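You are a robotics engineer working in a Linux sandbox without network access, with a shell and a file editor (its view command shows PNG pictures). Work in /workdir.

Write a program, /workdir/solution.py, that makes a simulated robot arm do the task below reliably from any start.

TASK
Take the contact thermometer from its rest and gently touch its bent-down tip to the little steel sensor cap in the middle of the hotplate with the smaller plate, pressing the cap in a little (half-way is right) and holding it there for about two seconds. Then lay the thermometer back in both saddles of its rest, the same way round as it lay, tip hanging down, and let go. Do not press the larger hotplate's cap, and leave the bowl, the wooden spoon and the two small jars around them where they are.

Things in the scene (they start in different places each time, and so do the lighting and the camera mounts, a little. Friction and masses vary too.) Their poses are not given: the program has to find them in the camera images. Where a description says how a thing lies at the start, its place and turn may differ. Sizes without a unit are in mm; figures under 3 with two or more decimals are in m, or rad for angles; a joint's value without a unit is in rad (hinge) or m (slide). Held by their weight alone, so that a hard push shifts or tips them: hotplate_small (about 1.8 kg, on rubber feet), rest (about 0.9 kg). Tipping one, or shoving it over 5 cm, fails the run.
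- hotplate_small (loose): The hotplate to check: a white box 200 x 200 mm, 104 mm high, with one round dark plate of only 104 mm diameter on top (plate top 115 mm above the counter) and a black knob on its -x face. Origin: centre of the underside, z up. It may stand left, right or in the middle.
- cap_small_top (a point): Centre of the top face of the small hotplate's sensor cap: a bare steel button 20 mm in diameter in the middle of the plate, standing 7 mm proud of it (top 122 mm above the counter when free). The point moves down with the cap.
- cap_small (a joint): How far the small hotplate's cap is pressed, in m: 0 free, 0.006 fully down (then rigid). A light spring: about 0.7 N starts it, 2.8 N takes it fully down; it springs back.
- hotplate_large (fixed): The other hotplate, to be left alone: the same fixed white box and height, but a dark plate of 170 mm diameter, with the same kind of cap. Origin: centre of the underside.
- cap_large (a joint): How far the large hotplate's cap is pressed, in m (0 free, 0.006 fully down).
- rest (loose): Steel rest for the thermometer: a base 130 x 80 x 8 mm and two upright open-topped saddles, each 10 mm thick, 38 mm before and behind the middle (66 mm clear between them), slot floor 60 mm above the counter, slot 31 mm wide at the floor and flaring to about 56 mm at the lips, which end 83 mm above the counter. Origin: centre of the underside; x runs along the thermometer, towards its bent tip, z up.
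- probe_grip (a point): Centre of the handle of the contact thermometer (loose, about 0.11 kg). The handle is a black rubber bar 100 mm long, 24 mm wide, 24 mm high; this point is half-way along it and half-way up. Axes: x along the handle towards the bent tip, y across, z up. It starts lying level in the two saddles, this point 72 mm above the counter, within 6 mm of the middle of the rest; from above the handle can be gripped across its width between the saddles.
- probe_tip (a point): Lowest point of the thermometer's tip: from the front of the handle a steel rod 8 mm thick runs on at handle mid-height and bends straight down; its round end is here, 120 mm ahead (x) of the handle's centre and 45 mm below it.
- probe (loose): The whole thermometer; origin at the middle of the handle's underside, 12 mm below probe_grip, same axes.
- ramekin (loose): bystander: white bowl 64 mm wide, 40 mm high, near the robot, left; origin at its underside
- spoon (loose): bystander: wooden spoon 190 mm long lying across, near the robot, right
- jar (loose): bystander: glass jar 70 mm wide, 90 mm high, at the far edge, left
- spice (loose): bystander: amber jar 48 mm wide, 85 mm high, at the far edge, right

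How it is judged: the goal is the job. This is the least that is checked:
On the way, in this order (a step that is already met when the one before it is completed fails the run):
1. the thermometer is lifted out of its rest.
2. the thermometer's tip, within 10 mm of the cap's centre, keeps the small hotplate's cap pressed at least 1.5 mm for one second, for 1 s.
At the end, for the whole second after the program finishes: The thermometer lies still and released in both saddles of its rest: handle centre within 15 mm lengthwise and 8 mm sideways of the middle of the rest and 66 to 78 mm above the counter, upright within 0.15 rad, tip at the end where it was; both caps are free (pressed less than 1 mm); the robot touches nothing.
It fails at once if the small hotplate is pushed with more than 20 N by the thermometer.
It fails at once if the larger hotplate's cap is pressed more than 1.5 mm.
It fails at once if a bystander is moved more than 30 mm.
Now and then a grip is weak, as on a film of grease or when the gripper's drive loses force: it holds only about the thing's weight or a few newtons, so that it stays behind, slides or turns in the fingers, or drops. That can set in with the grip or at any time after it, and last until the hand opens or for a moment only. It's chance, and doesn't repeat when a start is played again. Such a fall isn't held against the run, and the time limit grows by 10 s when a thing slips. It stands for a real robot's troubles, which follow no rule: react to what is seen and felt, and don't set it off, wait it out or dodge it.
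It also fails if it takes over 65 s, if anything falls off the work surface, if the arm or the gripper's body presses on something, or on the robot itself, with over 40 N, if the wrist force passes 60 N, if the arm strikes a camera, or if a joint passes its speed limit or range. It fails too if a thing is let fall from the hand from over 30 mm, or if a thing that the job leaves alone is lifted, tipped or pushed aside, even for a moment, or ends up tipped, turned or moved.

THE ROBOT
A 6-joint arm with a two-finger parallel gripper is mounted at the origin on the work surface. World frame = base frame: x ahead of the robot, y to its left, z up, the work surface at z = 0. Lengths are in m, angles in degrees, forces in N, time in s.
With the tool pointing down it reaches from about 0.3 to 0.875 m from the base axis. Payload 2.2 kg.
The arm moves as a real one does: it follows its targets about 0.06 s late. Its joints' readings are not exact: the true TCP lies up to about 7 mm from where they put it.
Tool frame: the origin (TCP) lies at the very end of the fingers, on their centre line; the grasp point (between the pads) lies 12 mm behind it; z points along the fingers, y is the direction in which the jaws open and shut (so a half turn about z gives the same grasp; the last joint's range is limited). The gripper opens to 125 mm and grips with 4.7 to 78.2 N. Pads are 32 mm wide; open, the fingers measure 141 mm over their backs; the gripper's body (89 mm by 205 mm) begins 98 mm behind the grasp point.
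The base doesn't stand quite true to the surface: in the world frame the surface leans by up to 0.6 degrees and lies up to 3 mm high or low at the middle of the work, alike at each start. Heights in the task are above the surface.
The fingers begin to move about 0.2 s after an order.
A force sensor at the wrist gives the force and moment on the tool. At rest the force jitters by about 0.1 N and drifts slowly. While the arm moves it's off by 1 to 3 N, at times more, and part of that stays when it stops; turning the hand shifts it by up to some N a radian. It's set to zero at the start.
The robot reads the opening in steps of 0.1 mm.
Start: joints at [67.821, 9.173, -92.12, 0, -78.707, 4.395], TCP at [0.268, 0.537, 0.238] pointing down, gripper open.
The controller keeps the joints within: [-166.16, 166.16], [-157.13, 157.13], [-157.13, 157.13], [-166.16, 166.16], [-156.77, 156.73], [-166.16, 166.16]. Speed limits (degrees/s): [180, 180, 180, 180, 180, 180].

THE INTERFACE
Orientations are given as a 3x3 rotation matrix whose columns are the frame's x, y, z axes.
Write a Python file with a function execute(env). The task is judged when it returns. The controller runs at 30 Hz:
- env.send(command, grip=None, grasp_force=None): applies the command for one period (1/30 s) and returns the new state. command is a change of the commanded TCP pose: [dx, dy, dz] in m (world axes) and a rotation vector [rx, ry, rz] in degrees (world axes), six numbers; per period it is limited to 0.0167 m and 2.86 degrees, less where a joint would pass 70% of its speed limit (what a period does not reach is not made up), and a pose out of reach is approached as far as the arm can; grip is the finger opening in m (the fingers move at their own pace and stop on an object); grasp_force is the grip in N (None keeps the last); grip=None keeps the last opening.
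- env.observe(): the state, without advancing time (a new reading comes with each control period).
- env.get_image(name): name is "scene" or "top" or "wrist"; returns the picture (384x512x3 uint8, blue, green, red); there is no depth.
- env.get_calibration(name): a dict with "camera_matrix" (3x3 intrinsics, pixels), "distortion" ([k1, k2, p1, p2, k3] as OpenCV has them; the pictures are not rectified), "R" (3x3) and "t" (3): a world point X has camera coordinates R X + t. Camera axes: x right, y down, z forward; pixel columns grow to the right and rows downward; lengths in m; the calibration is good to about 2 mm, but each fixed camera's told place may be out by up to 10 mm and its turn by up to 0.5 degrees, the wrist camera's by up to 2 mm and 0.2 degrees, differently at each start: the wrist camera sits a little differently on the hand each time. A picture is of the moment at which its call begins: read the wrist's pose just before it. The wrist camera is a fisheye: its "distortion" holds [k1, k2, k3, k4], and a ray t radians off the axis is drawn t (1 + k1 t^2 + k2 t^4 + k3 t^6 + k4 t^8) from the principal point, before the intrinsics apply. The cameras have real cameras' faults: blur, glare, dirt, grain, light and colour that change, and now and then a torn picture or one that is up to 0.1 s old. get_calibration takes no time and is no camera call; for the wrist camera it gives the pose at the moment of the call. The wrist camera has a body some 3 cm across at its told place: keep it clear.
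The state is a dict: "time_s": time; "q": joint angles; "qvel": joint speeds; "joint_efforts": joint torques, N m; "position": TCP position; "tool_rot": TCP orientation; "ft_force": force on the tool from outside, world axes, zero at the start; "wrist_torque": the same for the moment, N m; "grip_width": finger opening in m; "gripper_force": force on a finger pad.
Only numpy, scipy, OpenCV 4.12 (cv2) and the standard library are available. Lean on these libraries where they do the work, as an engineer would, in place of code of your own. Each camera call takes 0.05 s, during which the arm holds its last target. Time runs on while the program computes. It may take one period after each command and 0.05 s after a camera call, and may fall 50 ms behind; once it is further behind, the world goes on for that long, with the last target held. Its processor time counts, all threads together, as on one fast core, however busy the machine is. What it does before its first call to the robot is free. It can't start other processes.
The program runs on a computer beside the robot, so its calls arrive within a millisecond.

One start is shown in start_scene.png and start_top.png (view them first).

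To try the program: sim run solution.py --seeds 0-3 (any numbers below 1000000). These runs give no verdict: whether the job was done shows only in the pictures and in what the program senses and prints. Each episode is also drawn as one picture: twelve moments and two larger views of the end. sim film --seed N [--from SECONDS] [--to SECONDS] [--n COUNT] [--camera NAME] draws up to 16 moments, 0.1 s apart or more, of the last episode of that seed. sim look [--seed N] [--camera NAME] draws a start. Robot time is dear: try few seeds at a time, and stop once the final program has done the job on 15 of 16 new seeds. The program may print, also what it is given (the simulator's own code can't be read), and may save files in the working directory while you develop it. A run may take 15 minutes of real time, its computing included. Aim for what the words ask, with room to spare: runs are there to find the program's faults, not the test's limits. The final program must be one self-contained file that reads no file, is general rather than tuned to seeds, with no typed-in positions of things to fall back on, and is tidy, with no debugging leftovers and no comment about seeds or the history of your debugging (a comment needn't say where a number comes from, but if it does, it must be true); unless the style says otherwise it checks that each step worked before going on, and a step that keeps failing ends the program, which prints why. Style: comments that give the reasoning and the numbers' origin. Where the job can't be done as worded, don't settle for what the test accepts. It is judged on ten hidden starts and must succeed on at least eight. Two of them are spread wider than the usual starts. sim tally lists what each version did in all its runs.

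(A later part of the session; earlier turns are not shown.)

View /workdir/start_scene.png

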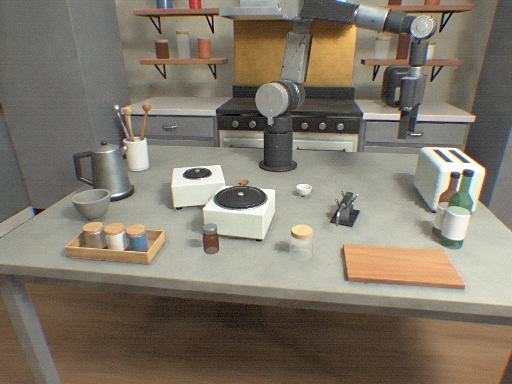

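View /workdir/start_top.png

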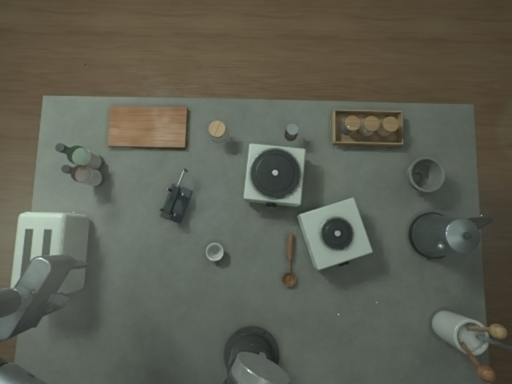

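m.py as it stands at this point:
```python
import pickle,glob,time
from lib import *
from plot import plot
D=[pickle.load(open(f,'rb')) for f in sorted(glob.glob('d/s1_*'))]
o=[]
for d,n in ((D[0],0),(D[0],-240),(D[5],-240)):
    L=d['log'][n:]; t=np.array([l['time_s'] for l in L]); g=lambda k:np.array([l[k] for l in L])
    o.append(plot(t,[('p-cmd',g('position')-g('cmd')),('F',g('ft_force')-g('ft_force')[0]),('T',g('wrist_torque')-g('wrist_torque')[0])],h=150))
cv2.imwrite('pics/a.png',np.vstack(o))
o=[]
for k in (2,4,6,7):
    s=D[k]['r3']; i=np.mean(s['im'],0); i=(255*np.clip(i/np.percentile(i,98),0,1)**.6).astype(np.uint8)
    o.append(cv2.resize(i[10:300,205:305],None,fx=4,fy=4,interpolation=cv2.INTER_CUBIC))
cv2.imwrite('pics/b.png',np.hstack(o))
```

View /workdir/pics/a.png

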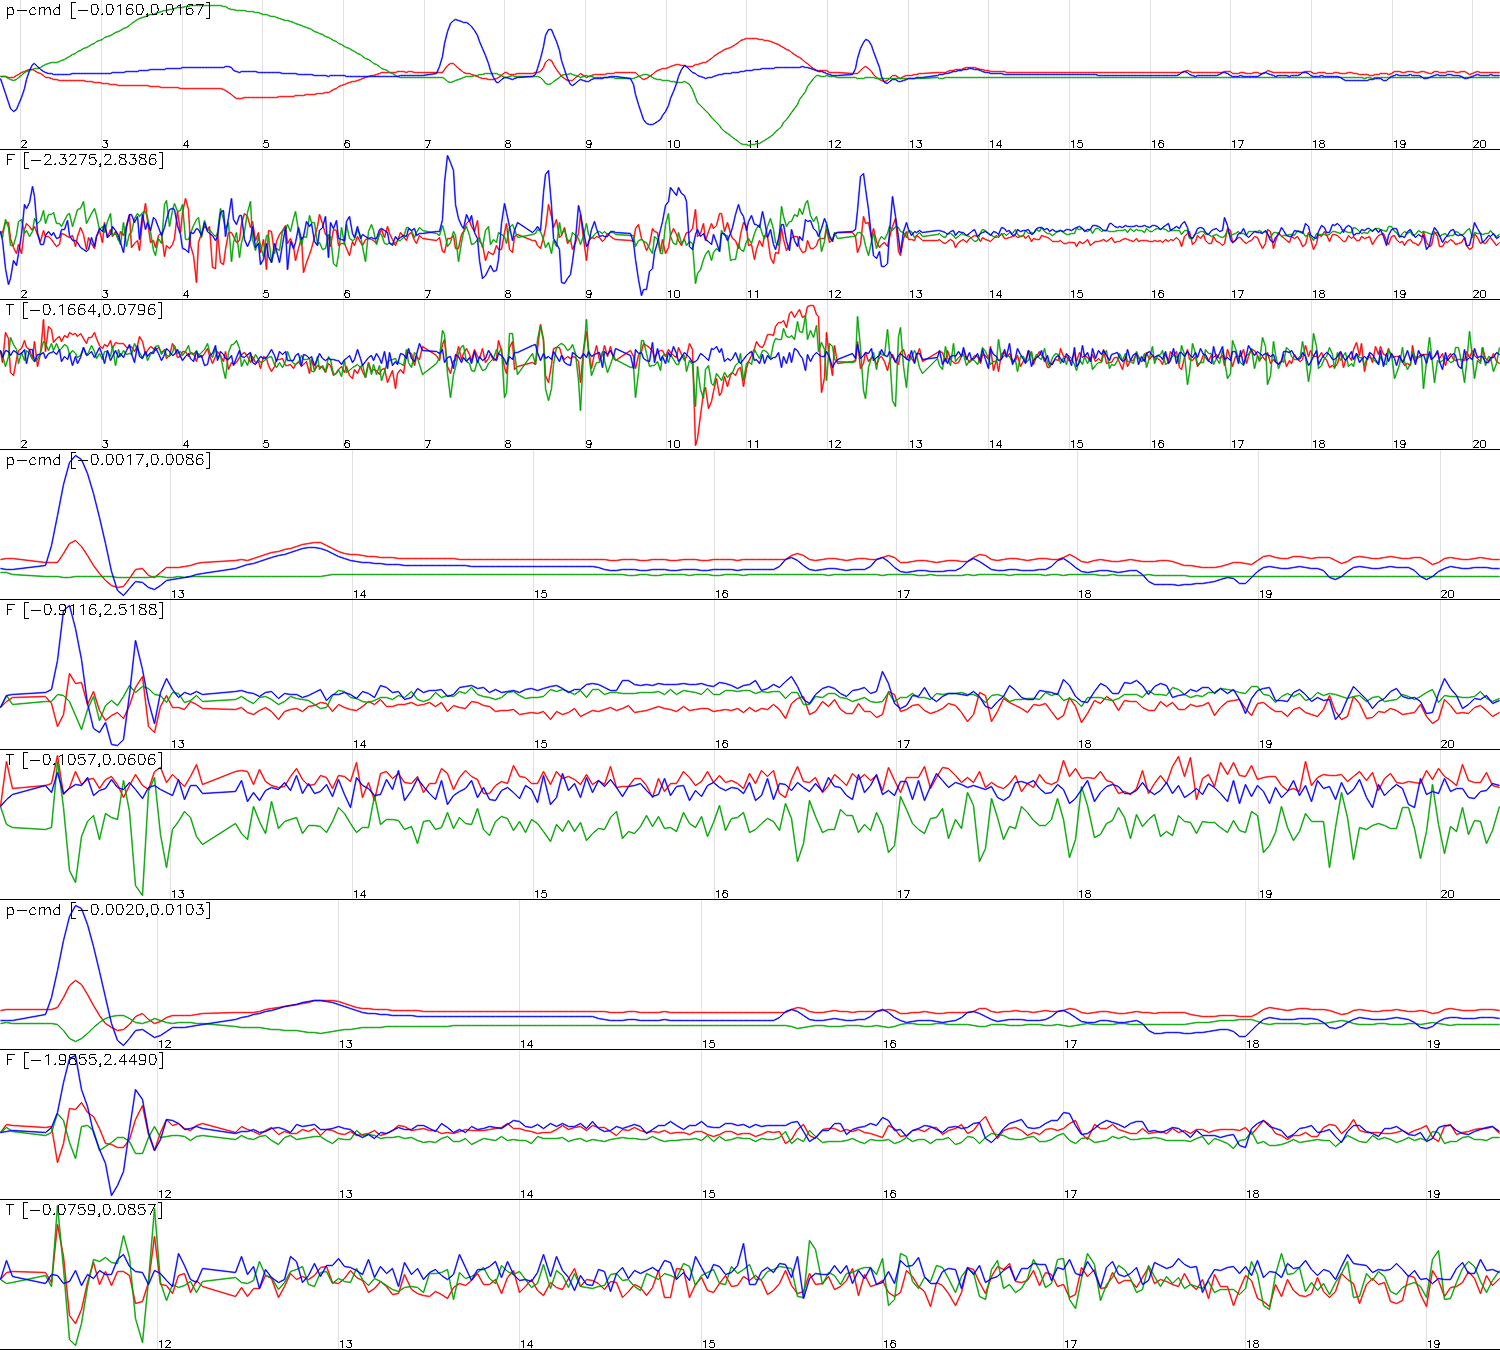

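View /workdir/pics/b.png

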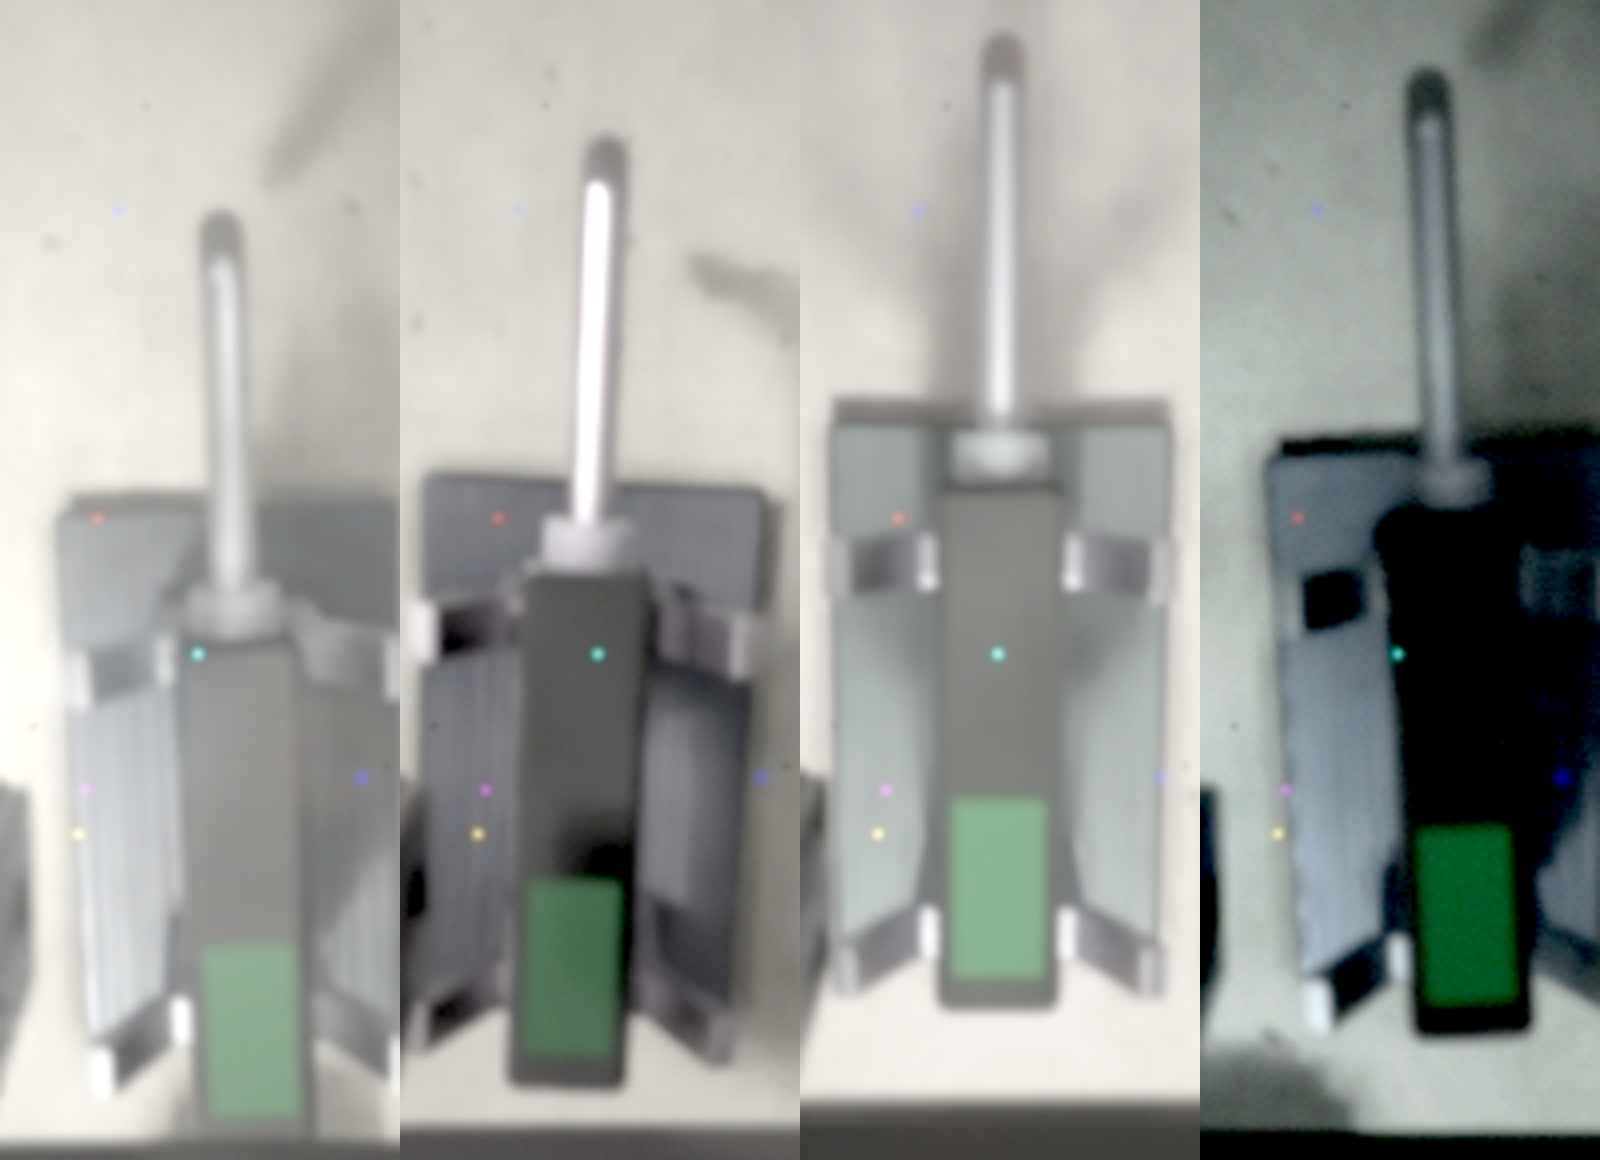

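```bash
cd /workdir; cat > vis.py <<'E'
import cv2
import numpy as np
from scipy import ndimage, optimize
from scipy.spatial.transform import Rotation

def pose(position=(0, 0, 0), yaw=0.0, pitch=0.0, roll=0.0):
    T = np.eye(4)
    T[:3, :3] = Rotation.from_euler("ZYX", [yaw, pitch, roll]).as_matrix()
    T[:3, 3] = position
    return T

def apply(T, points):
    return np.asarray(points) @ T[:3, :3].T + T[:3, 3]

ANY, DARK, BRIGHT, GREEN = range(4)

def edge(a, b, outward, kind, count):
    points = np.linspace(a, b, 2 * count + 1)[1::2]
    along = np.subtract(b, a) / np.linalg.norm(np.subtract(b, a))
    return np.c_[points, np.tile(np.r_[outward, along, kind], (count, 1))]

def rectangle(x0, x1, w, z, kind, n_side, n_end):
    return np.vstack([edge((x0, s * w, z), (x1, s * w, z), (0, s, 0), kind, n_side) for s in (-1, 1)]
                     + [edge((x, -w, z), (x, w, z), (s, 0, 0), kind, n_end) for x, s in ((x0, -1), (x1, 1))])

def arc(centre, radius, kind, count, span=np.pi):
    a = np.linspace(-span, span, 2 * count + 1)[1::2]
    out = np.c_[np.cos(a), np.sin(a), 0 * a]
    return np.c_[centre + radius * out, out, np.cross([0, 0, 1], out), np.full(count, kind)]

HANDLE = rectangle(-0.05, 0.05, 0.012, 0.012, DARK, 10, 5)
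DISPLAY = rectangle(-0.045, -0.013, 0.009, 0.0125, GREEN, 6, 5)
ROD = np.vstack([edge((0.062, s * 0.004, 0), (0.118, s * 0.004, 0), (0, s, 0), ANY, 10) for s in (-1, 1)]
                + [arc((0.120, 0, -0.004), 0.004, ANY, 6, 0.8)])
PROBE = np.vstack([HANDLE, DISPLAY, ROD])
BASE = rectangle(-0.065, 0.065, 0.04, 0.006, ANY, 14, 10)

def plate_outline(radius):
    return np.vstack([arc((0, 0, 0.112), radius, DARK, 48), arc((0, 0, 0.122), 0.010, BRIGHT, 16)])

class View:
    def __init__(self, image, calibration, fisheye):
        self.K, self.D, self.R, self.t = (np.array(calibration[k], float) for k in ("camera_matrix", "distortion", "R", "t"))
        self.fisheye = fisheye
        self.centre = -self.R.T @ self.t
        self.image=image
        image = cv2.medianBlur(np.float32(image), 3) if fisheye else np.float32(image)
        grey = image.mean(2)
        floor = 0.15 * grey.mean() + 0.5
        self.tone = np.log(grey + floor)
        self.green = (image[..., 1] - (image[..., 0] + image[..., 2]) / 2) / (grey + floor)
        self.green = cv2.GaussianBlur(self.green, (0, 0), 1.0)

    def project(self, points):
        c = points @ self.R.T + self.t
        xy = c[..., :2] / np.maximum(c[..., 2:], 1e-3)
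        r2 = (xy ** 2).sum(-1, keepdims=True) + 1e-12
        if self.fisheye:
            angle = np.arctan(np.sqrt(r2))
            scale = angle / np.sqrt(r2) * np.polyval(np.r_[self.D[::-1], 1], np.minimum(angle ** 2, 0.5))
        else:
            scale = np.polyval([self.D[4], self.D[1], self.D[0], 1], r2)
        return xy * scale * self.K.diagonal()[:2] + self.K[:2, 2]

    def visible(self, uv):
        rows = 280 if self.fisheye else 381
        return (uv[..., 0] > 2) & (uv[..., 0] < 509) & (uv[..., 1] > 2) & (uv[..., 1] < rows)

def contrast(kind, tone_n, tone_t, green_n, green_t, soft=0.02):
    if kind == GREEN:
        return -green_n / np.sqrt(green_n ** 2 + green_t ** 2 + soft ** 2)
    size = np.sqrt(tone_n ** 2 + tone_t ** 2 + soft ** 2)
    if kind == ANY:
        return (np.abs(tone_n) - np.abs(tone_t)) / size
    return (tone_n if kind == DARK else -tone_n) / size

def search(view, outline, poses, low, high, step, allowed=None, count=1):
    pad = int(np.ceil(np.linalg.norm(outline[:, :3], axis=1).max() / step)) + 1
    xs, ys = (np.arange(-pad, (b - a) / step + pad + 1) * step + a for a, b in zip(low, high))
    X, Y = np.meshgrid(xs, ys, indexing="ij")
    nx, ny = len(xs) - 2 * pad, len(ys) - 2 * pad
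    slopes, maps = {}, {}
    def response(level, direction, kind):
        if level not in slopes:
            uv = np.float32(view.project(np.stack([X, Y, np.full_like(X, level * 0.006)], -1)))
            plans = [cv2.remap(im, uv, None, cv2.INTER_LINEAR) for im in (view.tone, view.green)]
            seen = view.visible(uv)
            slopes[level] = [cv2.Sobel(p, -1, *d, scale=1 / 8) * seen for p in plans for d in ((0, 1), (1, 0))]
        if (level, direction, kind) not in maps:
            c, s = float(np.cos(direction * np.pi / 12)), float(np.sin(direction * np.pi / 12))
            tx, ty, gx, gy = slopes[level]
            maps[level, direction, kind] = contrast(kind, c * tx + s * ty, c * ty - s * tx, c * gx + s * gy, c * gy - s * gx)
        return maps[level, direction, kind]
    scores = np.zeros((len(poses), nx, ny), np.float32)
    for score, T in zip(scores, poses):
        P, N = apply(T, outline[:, :3]), outline[:, 3:6] @ T[:3, :3].T
        cells = np.rint(np.c_[P[:, :2] / step + pad, P[:, 2] / 0.006, np.arctan2(N[:, 1], N[:, 0]) * 12 / np.pi]).astype(int)
        for (i, j, level, direction), kind in zip(cells.tolist(), outline[:, 9]):
            score += response(level, direction % 24, kind)[i:i + nx, j:j + ny]
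    X, Y = X[pad:-pad, pad:-pad], Y[pad:-pad, pad:-pad]
    best = scores.max(0) / len(outline)
    if allowed is not None:
        best[~allowed(X, Y)] = -1
    found = []
    for _ in range(count):
        i, j = np.unravel_index(best.argmax(), best.shape)
        found.append((pose((X[i, j], Y[i, j], 0)) @ poses[scores[:, i, j].argmax()], float(best[i, j])))
        best[np.hypot(X - X[i, j], Y - Y[i, j]) < 0.07] = -1
    return found

def look_across(view, outline, T, reach):
    P = apply(T, outline[:, :3])
    uv = view.project(P)
    out, along = (view.project(P + 1e-3 * outline[:, k:k + 3] @ T[:3, :3].T) - uv for k in (3, 6))
    along /= np.linalg.norm(along, axis=1, keepdims=True) + 1e-9
    normal = along[:, ::-1] * [1, -1]
    normal *= np.sign((normal * out).sum(1, keepdims=True))
    offsets = np.arange(-reach, reach + 0.1, 0.5)
    line = uv[:, None] + offsets[:, None] * normal[:, None]
    def slope(image, direction):
        a, b = (cv2.remap(image, np.float32(line + s * direction[:, None]), None, cv2.INTER_LINEAR, borderMode=cv2.BORDER_REPLICATE) for s in (1, -1))
        return (a - b) / 2
    slopes = np.array([slope(im, d) for im in (view.tone, view.green) for d in (normal, along)])
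    match = np.zeros(line.shape[:2])
    for kind in np.unique(outline[:, 9]):
        rows = outline[:, 9] == kind
        match[rows] = contrast(kind, *slopes[:, rows])
    size = np.abs(np.where(outline[:, 9:] == GREEN, slopes[2], slopes[0]))
    k = (match * size * np.exp(-0.5 * (offsets / reach) ** 2)).argmax(1)
    rows = np.arange(len(k))
    seen = view.visible(uv)
    return uv + offsets[k, None] * normal, normal, np.clip(match[rows, k], 0, 1) * seen, seen

def fit(view, outline, T0, spread, reaches=(5, 3, 2)):
    spread = np.array(spread, float)
    free = spread > 0
    def moved(x):
        d = np.zeros(6); d[free] = x * spread[free]
        return T0 @ pose(d[:3], *d[3:])
    x = np.zeros(free.sum())
    for reach in reaches:
        target, normal, weight, seen = look_across(view, outline, moved(x), reach)
        def miss(x):
            return ((view.project(apply(moved(x), outline[:, :3])) - target) * normal).sum(1)
        def cost(x):
            e = miss(x)
            return np.r_[weight * e / (1 + (e / (0.4 * reach)) ** 2) ** 0.3, x]
        x = optimize.least_squares(cost, x, method="lm", ftol=1e-3, max_nfev=60).x
    agree = weight * (np.abs(miss(x)) < 1.5)
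    return moved(x), agree.sum() / max(seen.sum(), len(outline) / 2)
E
cat > m.py <<'E'
import pickle,glob,time
from vis import *
np.set_printoptions(precision=4,suppress=True,linewidth=200)
cv2.setNumThreads(1)
D=[pickle.load(open(f,'rb')) for f in sorted(glob.glob('d/s1_*'))]
def V(s,f=True): return View(np.median(s['im'],0),s['c'],f)
def desc(T): return np.r_[T[:3,3]*1000,Rotation.from_matrix(T[:3,:3]).as_euler('ZYX',degrees=True)].round(1)
LOADED=np.vstack([BASE,PROBE+np.r_[0,0,.072,[0]*7]])
pl=[];ov=[]
for d in D:
    t=time.time(); v=V(d['top'],False)
    r=search(v,LOADED,[pose(yaw=a) for a in np.radians(np.arange(-90,91,5))],(.33,-.52),(.82,.52),.003,count=2)
    p=[search(v,plate_outline(R),[pose()],(.3,-.55),(.85,.55),.003,count=2) for R in (.052,.085)]
    print('top',desc(r[0][0]),round(r[0][1],2),round(r[1][1],2),[[round(q[1],2) for q in w] for w in p],round(time.time()-t,2))
    for k in ('r2','r3'):
        t=time.time();v=V(d[k]);T=r[0][0];y=np.arctan2(T[1,0],T[0,0])
        (T,s),=search(v,PROBE,[pose((0,0,.072),y+a) for a in np.radians(np.arange(-12,13,2))],T[:2,3]-.04,T[:2,3]+.04,.0015)
        T,q=fit(v,PROBE,T,[.005,.005,.005,.05,0,0])
        B,qb=fit(v,BASE,T@pose((0,0,-.072)),[.005,.003,.001,.03,0,0],(8,4,2))
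        print(k,desc(T),round(s,2),round(q,2),desc(np.linalg.inv(T)@B),round(qb,2),round(time.time()-t,2))
        X,Y=np.meshgrid(np.arange(.135,-.075,-.00025),np.arange(.05,-.05,-.00025),indexing='ij')
        im=v.image/np.percentile(v.image,98)
        pl.append([cv2.remap(np.float32(im),np.float32(v.project(apply(T,np.stack([X,Y,0*X+z],-1)))),None,cv2.INTER_CUBIC) for z in (.012,0)])
    o=cv2.resize((255*np.clip(im,0,1)**.6).astype(np.uint8),None,fx=3,fy=3)
    for u in np.vstack([v.project(apply(T,PROBE[:,:3])),v.project(apply(B,BASE[:,:3]))]): cv2.circle(o,tuple(np.int32(u*3+1.5)),1,(0,0,255),-1)
    ov.append(o[:900,580:950])
    for k in ('h1','h2'):
        v=V(d[k]);T=p[0][0][0]
        (T,s),=search(v,plate_outline(.052),[pose()],T[:2,3]-.04,T[:2,3]+.04,.0015)
        T,q=fit(v,plate_outline(.052),T,[.005,.005,.005,0,0,0]); print(k,desc(T),round(s,2),round(q,2))
m=np.mean(pl,0); m=(255*np.clip(np.hstack(m),0,1)**.6).astype(np.uint8)
for x in range(-70,131,10): cv2.putText(m,'-%d'%x if 0 else str(x),(0,(135-x)*4+4),0,.4,(0,0,255)); cv2.line(m,(30,(135-x)*4),(800,(135-x)*4),(0,0,255))
cv2.imwrite('pics/a.png',m); cv2.imwrite('pics/b.png',np.vstack([np.hstack(ov[:4]),np.hstack(ov[4:])]))
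g=np.mean(pl,0)[0]; g=g[...,1]-(g[...,0]+g[...,2])/2; pr=np.gradient(g[:,180:220].mean(1)); print(135-pr.argmax()/4,135-pr.argmin()/4); pr=np.gradient(g[610:700].mean(0)); print(50-pr.argmax()/4,50-pr.argmin()/4)
E
python3 m.py
```

View /workdir/pics/a.png

View /workdir/pics/b.png

```text
top [ 498. -304.    0.  -30.    0.    0.] 0.61 0.35 [[0.99, 0.64], [0.99, 0.5]] 0.26
r2 [ 483.1 -299.1   65.2  -27.6    0.     0. ] 0.59 0.68 [  3.5  -3.5 -71.8   2.    0.    0. ] 0.42 0.05
r3 [ 483.  -299.3   64.9  -27.5    0.     0. ] 0.48 0.68 [  4.2  -1.1 -72.1  -0.5   0.    0. ] 0.56 0.05
h1 [449.1 -86.9  17.    0.    0.    0. ] 0.84 0.75
h2 [449.6 -86.5  16.7   0.    0.    0. ] 0.78 0.94
top [657. 221.   0.  20.   0.   0.] 0.53 0.31 [[0.98, 0.61], [0.99, 0.45]] 0.25
r2 [656.7 222.4  66.   21.1   0.    0. ] 0.61 0.61 [ -1.1  -0.  -71.9  -0.2   0.    0. ] 0.62 0.05
r3 [656.  222.1  64.4  21.2   0.    0. ] 0.64 0.63 [ -0.1  -0.1 -71.8  -0.    0.    0. ] 0.61 0.05
h1 [ 562.7 -250.3   -1.7    0.     0.     0. ] 0.77 0.98
h2 [ 562.5 -250.4   -2.2    0.     0.     0. ] 0.72 0.98
top [663. 404.   0.  80.   0.   0.] 0.39 0.37 [[0.98, 0.72], [0.98, 0.46]] 0.24
r2 [623. 364.  72.  68.   0.   0.] 0.0 0.0 [  2.8  -0.  -71.9  -0.4   0.    0. ] 0.12 0.05
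r3 [623. 364.  72.  68.   0.   0.] 0.0 0.0 [  0.  -0. -72.  -0.   0.   0.] 0.0 0.05
h1 [ 531.7 -365.9   -1.9    0.     0.     0. ] 0.83 0.98
h2 [ 531.5 -366.    -2.4    0.     0.     0. ] 0.77 0.96
top [588. 107.   0. -15.   0.   0.] 0.58 0.43 [[0.99, 0.65], [0.99, 0.54]] 0.25
r2 [586.1 111.7  62.6 -12.    0.    0. ] 0.57 0.75 [ -2.1   0.3 -71.4   0.5   0.    0. ] 0.72 0.05
r3 [586.5 111.6  63.3 -11.8   0.    0. ] 0.58 0.77 [ -0.2  -0.1 -71.7   0.    0.    0. ] 0.66 0.05
h1 [ 542.8 -389.     2.6    0.     0.     0. ] 0.81 0.79
h2 [ 542.9 -389.     2.8    0.     0.     0. ] 0.75 0.87
top [489. 230.   0. -20.   0.   0.] 0.68 0.39 [[0.99, 0.68], [0.98, 0.47]] 0.25
r2 [483.4 239.7  62.2 -20.5   0.    0. ] 0.78 0.85 [ -1.2  -0.2 -71.7  -0.1   0.    0. ] 0.62 0.05
r3 [484.4 239.   63.7 -20.6   0.    0. ] 0.73 0.84 [ -2.2   0.  -72.3   0.4   0.    0. ] 0.66 0.05
h1 [ 497.1 -218.     3.1    0.     0.     0. ] 0.8 0.82
h2 [ 496.6 -218.5    5.1    0.     0.     0. ] 0.75 0.76
top [432. 401.   0. -15.   0.   0.] 0.6 0.36 [[0.99, 0.69], [0.99, 0.46]] 0.23
r2 [430.1 405.6  58.8 -14.4   0.    0. ] 0.69 0.68 [ -5.9  -1.9 -71.6   0.5   0.    0. ] 0.48 0.05
r3 [430.2 405.3  60.2 -14.5   0.    0. ] 0.66 0.74 [ -6.4  -1.1 -71.5   0.3   0.    0. ] 0.55 0.05
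h1 [ 581.  -304.6    1.3    0.     0.     0. ] 0.72 0.68
h2 [ 581.3 -304.    -4.     0.     0.     0. ] 0.7 0.76
top [ 561. -247.    0.    0.    0.    0.] 0.6 0.34 [[0.98, 0.54], [0.99, 0.4]] 0.24
r2 [ 566.2 -246.    62.3   -0.2    0.     0. ] 0.75 0.65 [  0.2  -0.  -71.2  -0.1   0.    0. ] 0.69 0.05
r3 [ 566.3 -246.3   62.7   -0.2    0.     0. ] 0.73 0.67 [  0.4  -0.2 -71.4   0.3   0.    0. ] 0.61 0.05
h1 [642.  -56.7  -6.    0.    0.    0. ] 0.76 0.99
h2 [642.1 -56.9  -7.    0.    0.    0. ] 0.71 0.98
top [492. 110.   0.   5.   0.   0.] 0.66 0.37 [[0.98, 0.56], [0.99, 0.45]] 0.23
r2 [495.8 102.5  60.7   3.3   0.    0. ] 0.69 0.7 [ -1.2  -0.  -71.5   0.7   0.    0. ] 0.49 0.06
r3 [499.1 102.7  70.1   3.2   0.    0. ] 0.73 0.69 [ -5.3   0.8 -71.9  -0.9   0.    0. ] 0.62 0.05
h1 [491.3 341.9   9.2   0.    0.    0. ] 0.68 0.68
h2 [487.7 341.7   8.9   0.    0.    0. ] 0.55 0.61
-9.75 -44.25
9.0 -8.5
```

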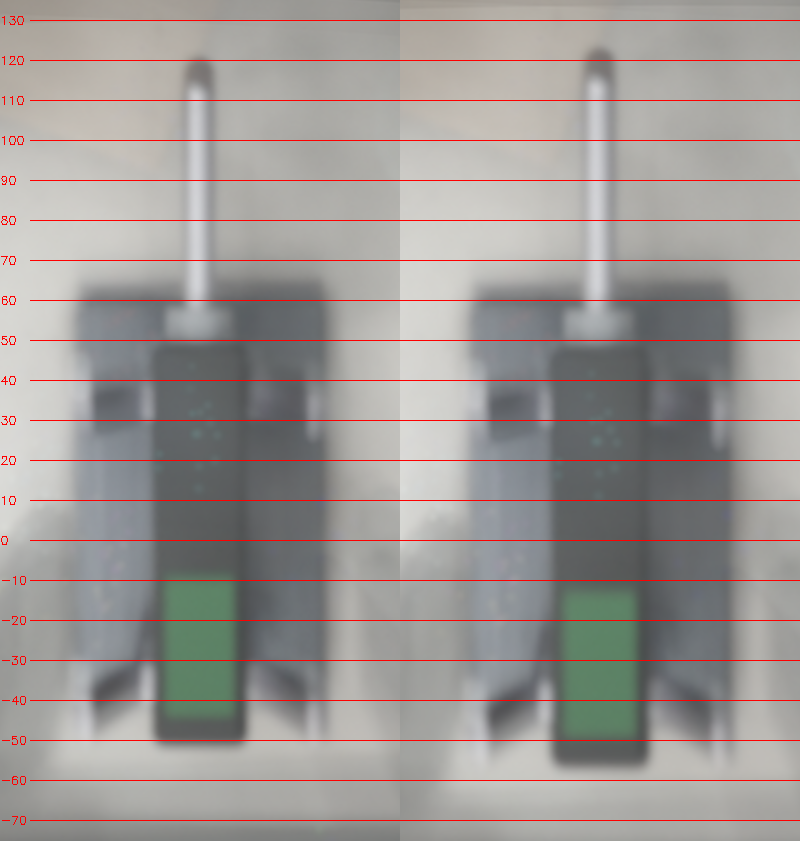

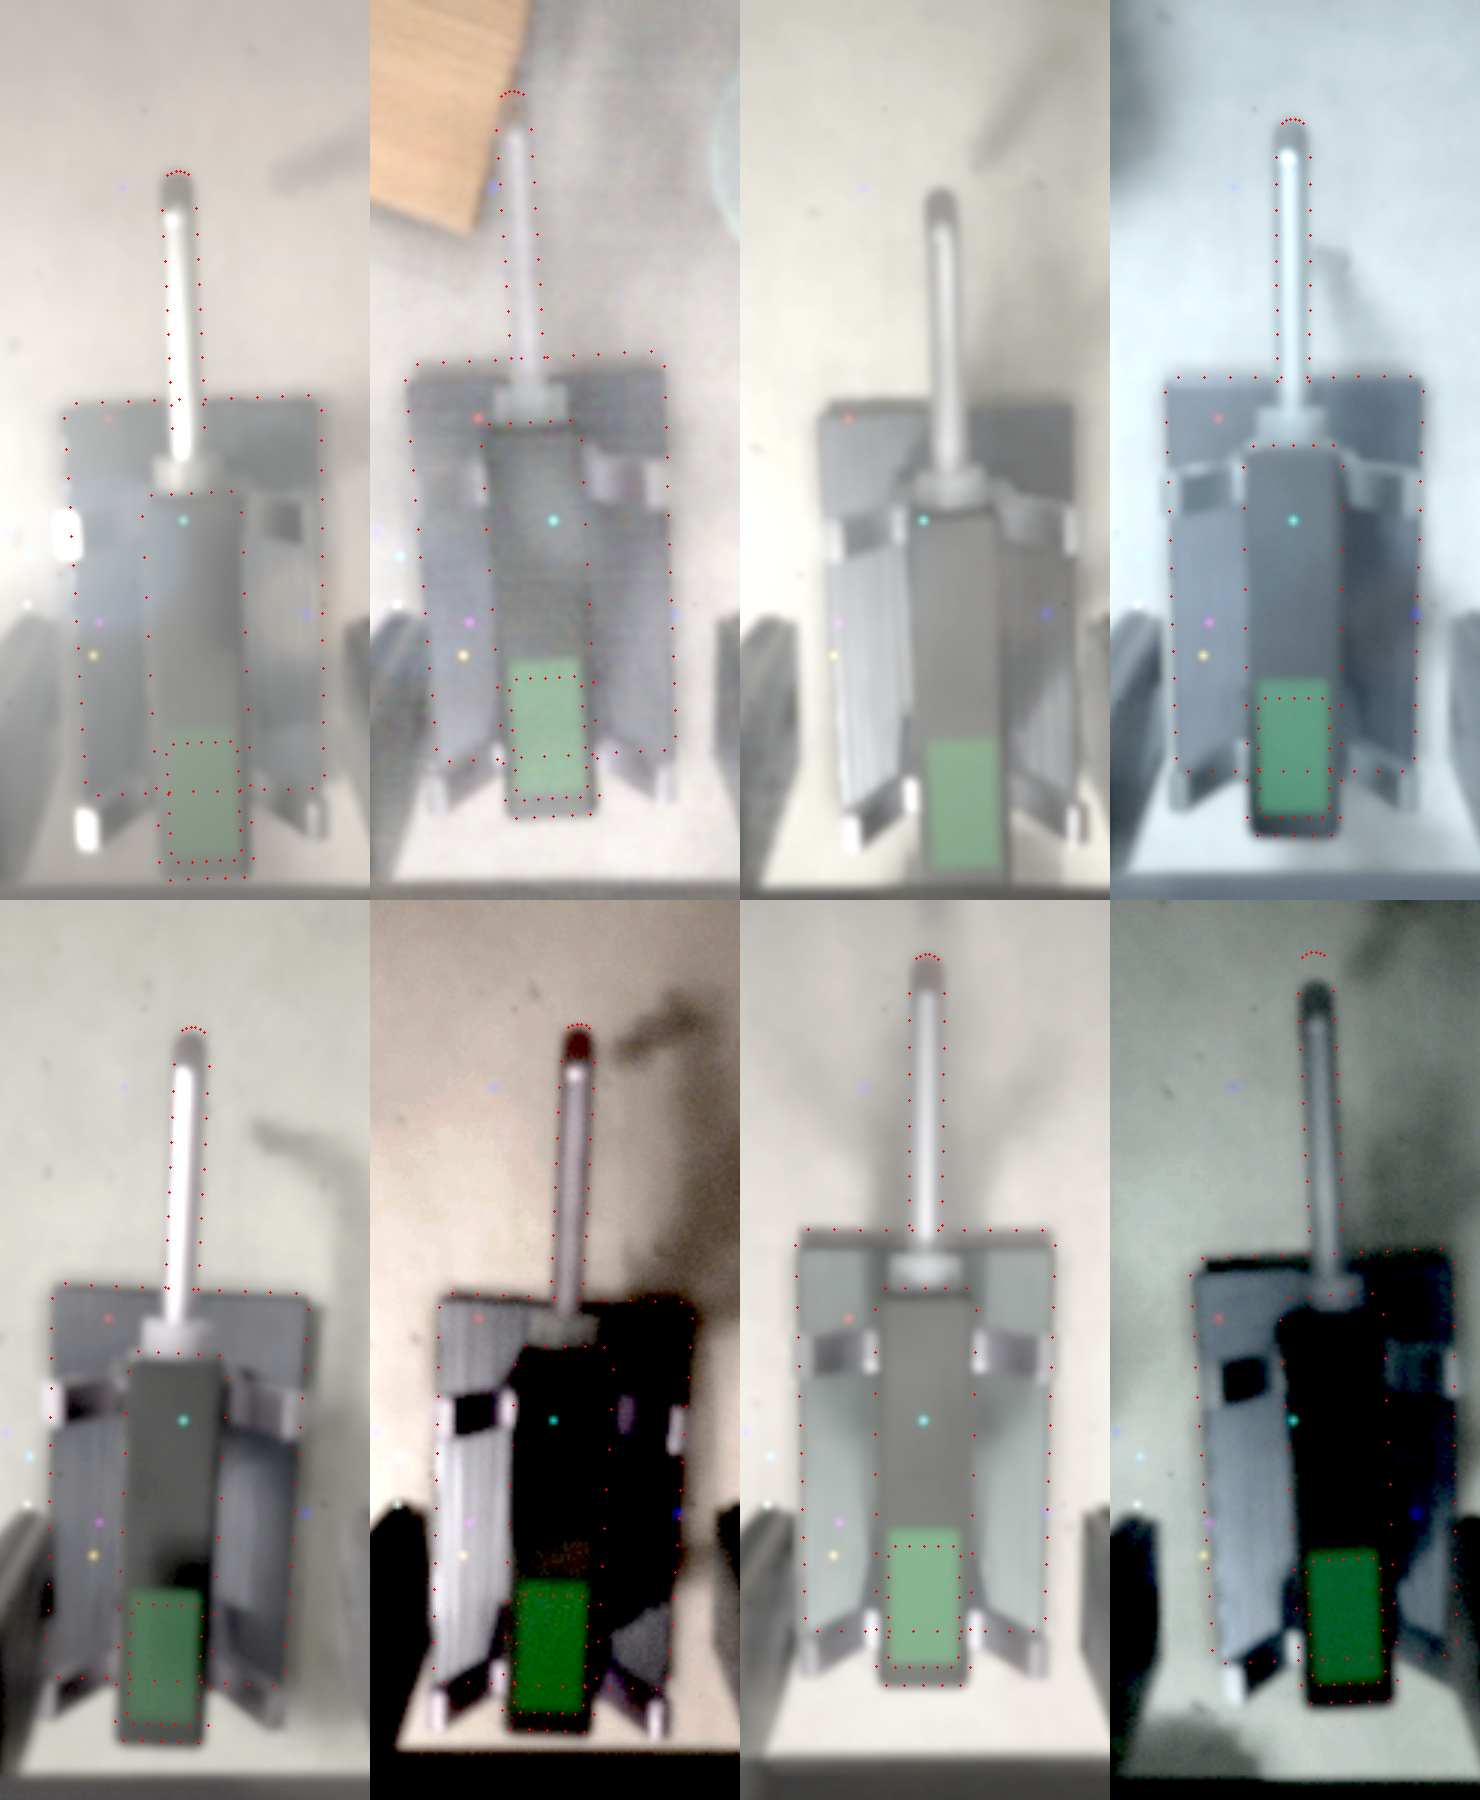

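```bash
cd /workdir; sed -i 's/rectangle(-0.045, -0.013, 0.009/rectangle(-0.044, -0.010, 0.009/; s/arc((0.120, 0, -0.004)/arc((0.1195, 0, -0.008)/' vis.py
cat > common.py <<'E'
import pickle,glob,time
np.set_printoptions(precision=4,suppress=True,linewidth=200)
cv2.setNumThreads(1)
def V(s,f=True): return View(np.median(s['im'],0),s['c'],f)
def desc(T): return np.r_[T[:3,3]*1000,Rotation.from_matrix(T[:3,:3]).as_euler('ZYX',degrees=True)].round(1)
E
cat > m.py <<'E'
from vis import *
exec(open('common.py').read())
D=[pickle.load(open(f,'rb')) for f in sorted(glob.glob('d/s1_*'))]
LOADED=np.vstack([BASE,PROBE+np.r_[0,0,.072,[0]*7]])
ov=[]
for d in D:
    for k in ('r1','r2','r3'):
        v=V(d[k]);c,y=d['r'][:2]
        if k=='r1':
            t=time.time();print([(desc(T),round(s,2)) for T,s in search(v,LOADED,[pose(yaw=a) for a in np.radians(np.arange(-90,91,5))],c-[.15,.25],c+[.15,.25],.003,count=2)],time.time()-t)
        (T,s),=search(v,PROBE,[pose((0,0,.072),y+a) for a in np.radians(np.arange(-12,13,2))],c-.04,c+.04,.0015)
        T,q=fit(v,PROBE,T,[.01,.01,.01,.05,0,0],(7,4,2))
        T2,q2=fit(v,HANDLE,T,[.01,.01,.02,.05,0,0],(3,2))
        print(k,desc(T),round(s,2),round(q,2),desc(T2)[2])
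    v=V(d['h1']);c=d['p'][0][0]
    (T,s),=search(v,plate_outline(.052),[pose()],c-.04,c+.04,.0015)
    im=v.image/np.percentile(v.image,98)
    o=cv2.resize((255*np.clip(im,0,1)**.6).astype(np.uint8),None,fx=2.5,fy=2.5,interpolation=cv2.INTER_CUBIC)
    for u in v.project(apply(T,plate_outline(.052)[:,:3])): cv2.circle(o,tuple(np.int32(u*2.5+1.25)),1,(0,0,255),-1)
    ov.append(o[:450,400:860])
cv2.imwrite('pics/b.png',np.vstack([np.hstack(ov[:4]),np.hstack(ov[4:])]))
E
python3 m.py
```

View /workdir/pics/b.png

```text
[(array([ 484., -303.,    0.,  -25.,    0.,    0.]), 0.52), (array([ 508., -549.,    0.,  -30.,    0.,    0.]), 0.25)] 0.06795167922973633
r1 [ 483.3 -298.9   63.6  -27.     0.     0. ] 0.57 0.64 62.9
r2 [ 483.6 -299.4   66.1  -27.5    0.     0. ] 0.64 0.71 65.5
r3 [ 483.9 -299.6   64.3  -27.5    0.     0. ] 0.54 0.74 49.9
[(array([655., 222.,   0.,  20.,   0.,   0.]), 0.56), (array([763., 342.,   0.,  90.,   0.,   0.]), 0.28)] 0.06377816200256348
r1 [655.7 222.8  62.8  21.    0.    0. ] 0.54 0.65 60.9
r2 [656.  222.3  64.1  21.1   0.    0. ] 0.64 0.63 65.1
r3 [658.3 221.8  68.9  18.4   0.    0. ] 0.66 0.57 65.5
[(array([484.,  69.,   0., -25.,   0.,   0.]), 0.49), (array([ 391., -126.,    0.,   -5.,    0.,    0.]), 0.25)] 0.061311960220336914
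r1 [480.7  73.6  62.2 -27.3   0.    0. ] 0.69 0.75 62.2
r2 [481.2  72.9  63.7 -27.2   0.    0. ] 0.68 0.8 62.4
r3 [481.1  72.5  63.9 -27.3   0.    0. ] 0.57 0.76 65.3
[(array([586., 111.,   0., -10.,   0.,   0.]), 0.59), (array([562., 297.,   0.,  25.,   0.,   0.]), 0.29)] 0.061927080154418945
r1 [586.7 112.1  63.5 -11.4   0.    0. ] 0.62 0.66 58.3
r2 [586.9 111.5  64.7 -11.8   0.    0. ] 0.61 0.75 62.3
r3 [587.  111.4  65.  -12.    0.    0. ] 0.6 0.78 63.6
[(array([484., 240.,   0., -20.,   0.,   0.]), 0.71), (array([526., 135.,   0.,   0.,   0.,   0.]), 0.38)] 0.059278011322021484
r1 [483.5 240.2  61.8 -20.4   0.    0. ] 0.8 0.78 57.9
r2 [483.9 239.5  63.6 -20.5   0.    0. ] 0.83 0.89 59.7
r3 [484.1 239.1  64.  -20.6   0.    0. ] 0.74 0.85 58.6
[(array([430., 405.,   0., -15.,   0.,   0.]), 0.57), (array([493., 606.,   0.,  70.,   0.,   0.]), 0.3)] 0.059482574462890625
r1 [428.6 406.   55.2 -14.9   0.    0. ] 0.72 0.75 54.9
r2 [430.1 405.6  60.  -14.5   0.    0. ] 0.72 0.73 64.1
r3 [430.1 405.2  60.9 -14.4   0.    0. ] 0.7 0.8 62.0
[(array([ 565., -246.,    0.,    0.,    0.,    0.]), 0.78), (array([ 568., -156.,    0.,  -15.,    0.,    0.]), 0.32)] 0.05939769744873047
r1 [ 566.9 -245.5   62.    -0.2    0.     0. ] 0.76 0.79 61.7
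r2 [ 566.9 -246.    64.3   -0.2    0.     0. ] 0.81 0.71 63.4
r3 [ 566.9 -246.3   64.9   -0.3    0.     0. ] 0.78 0.77 63.9
[(array([496., 102.,   0.,   5.,   0.,   0.]), 0.6), (array([ 472., -126.,    0.,   15.,    0.,    0.]), 0.39)] 0.05886220932006836
r1 [495.1 103.3  61.    3.    0.    0. ] 0.72 0.74 65.6
r2 [495.9 102.7  63.2   3.7   0.    0. ] 0.74 0.77 65.3
r3 [496.  102.5  64.6   3.3   0.    0. ] 0.77 0.76 64.3
```

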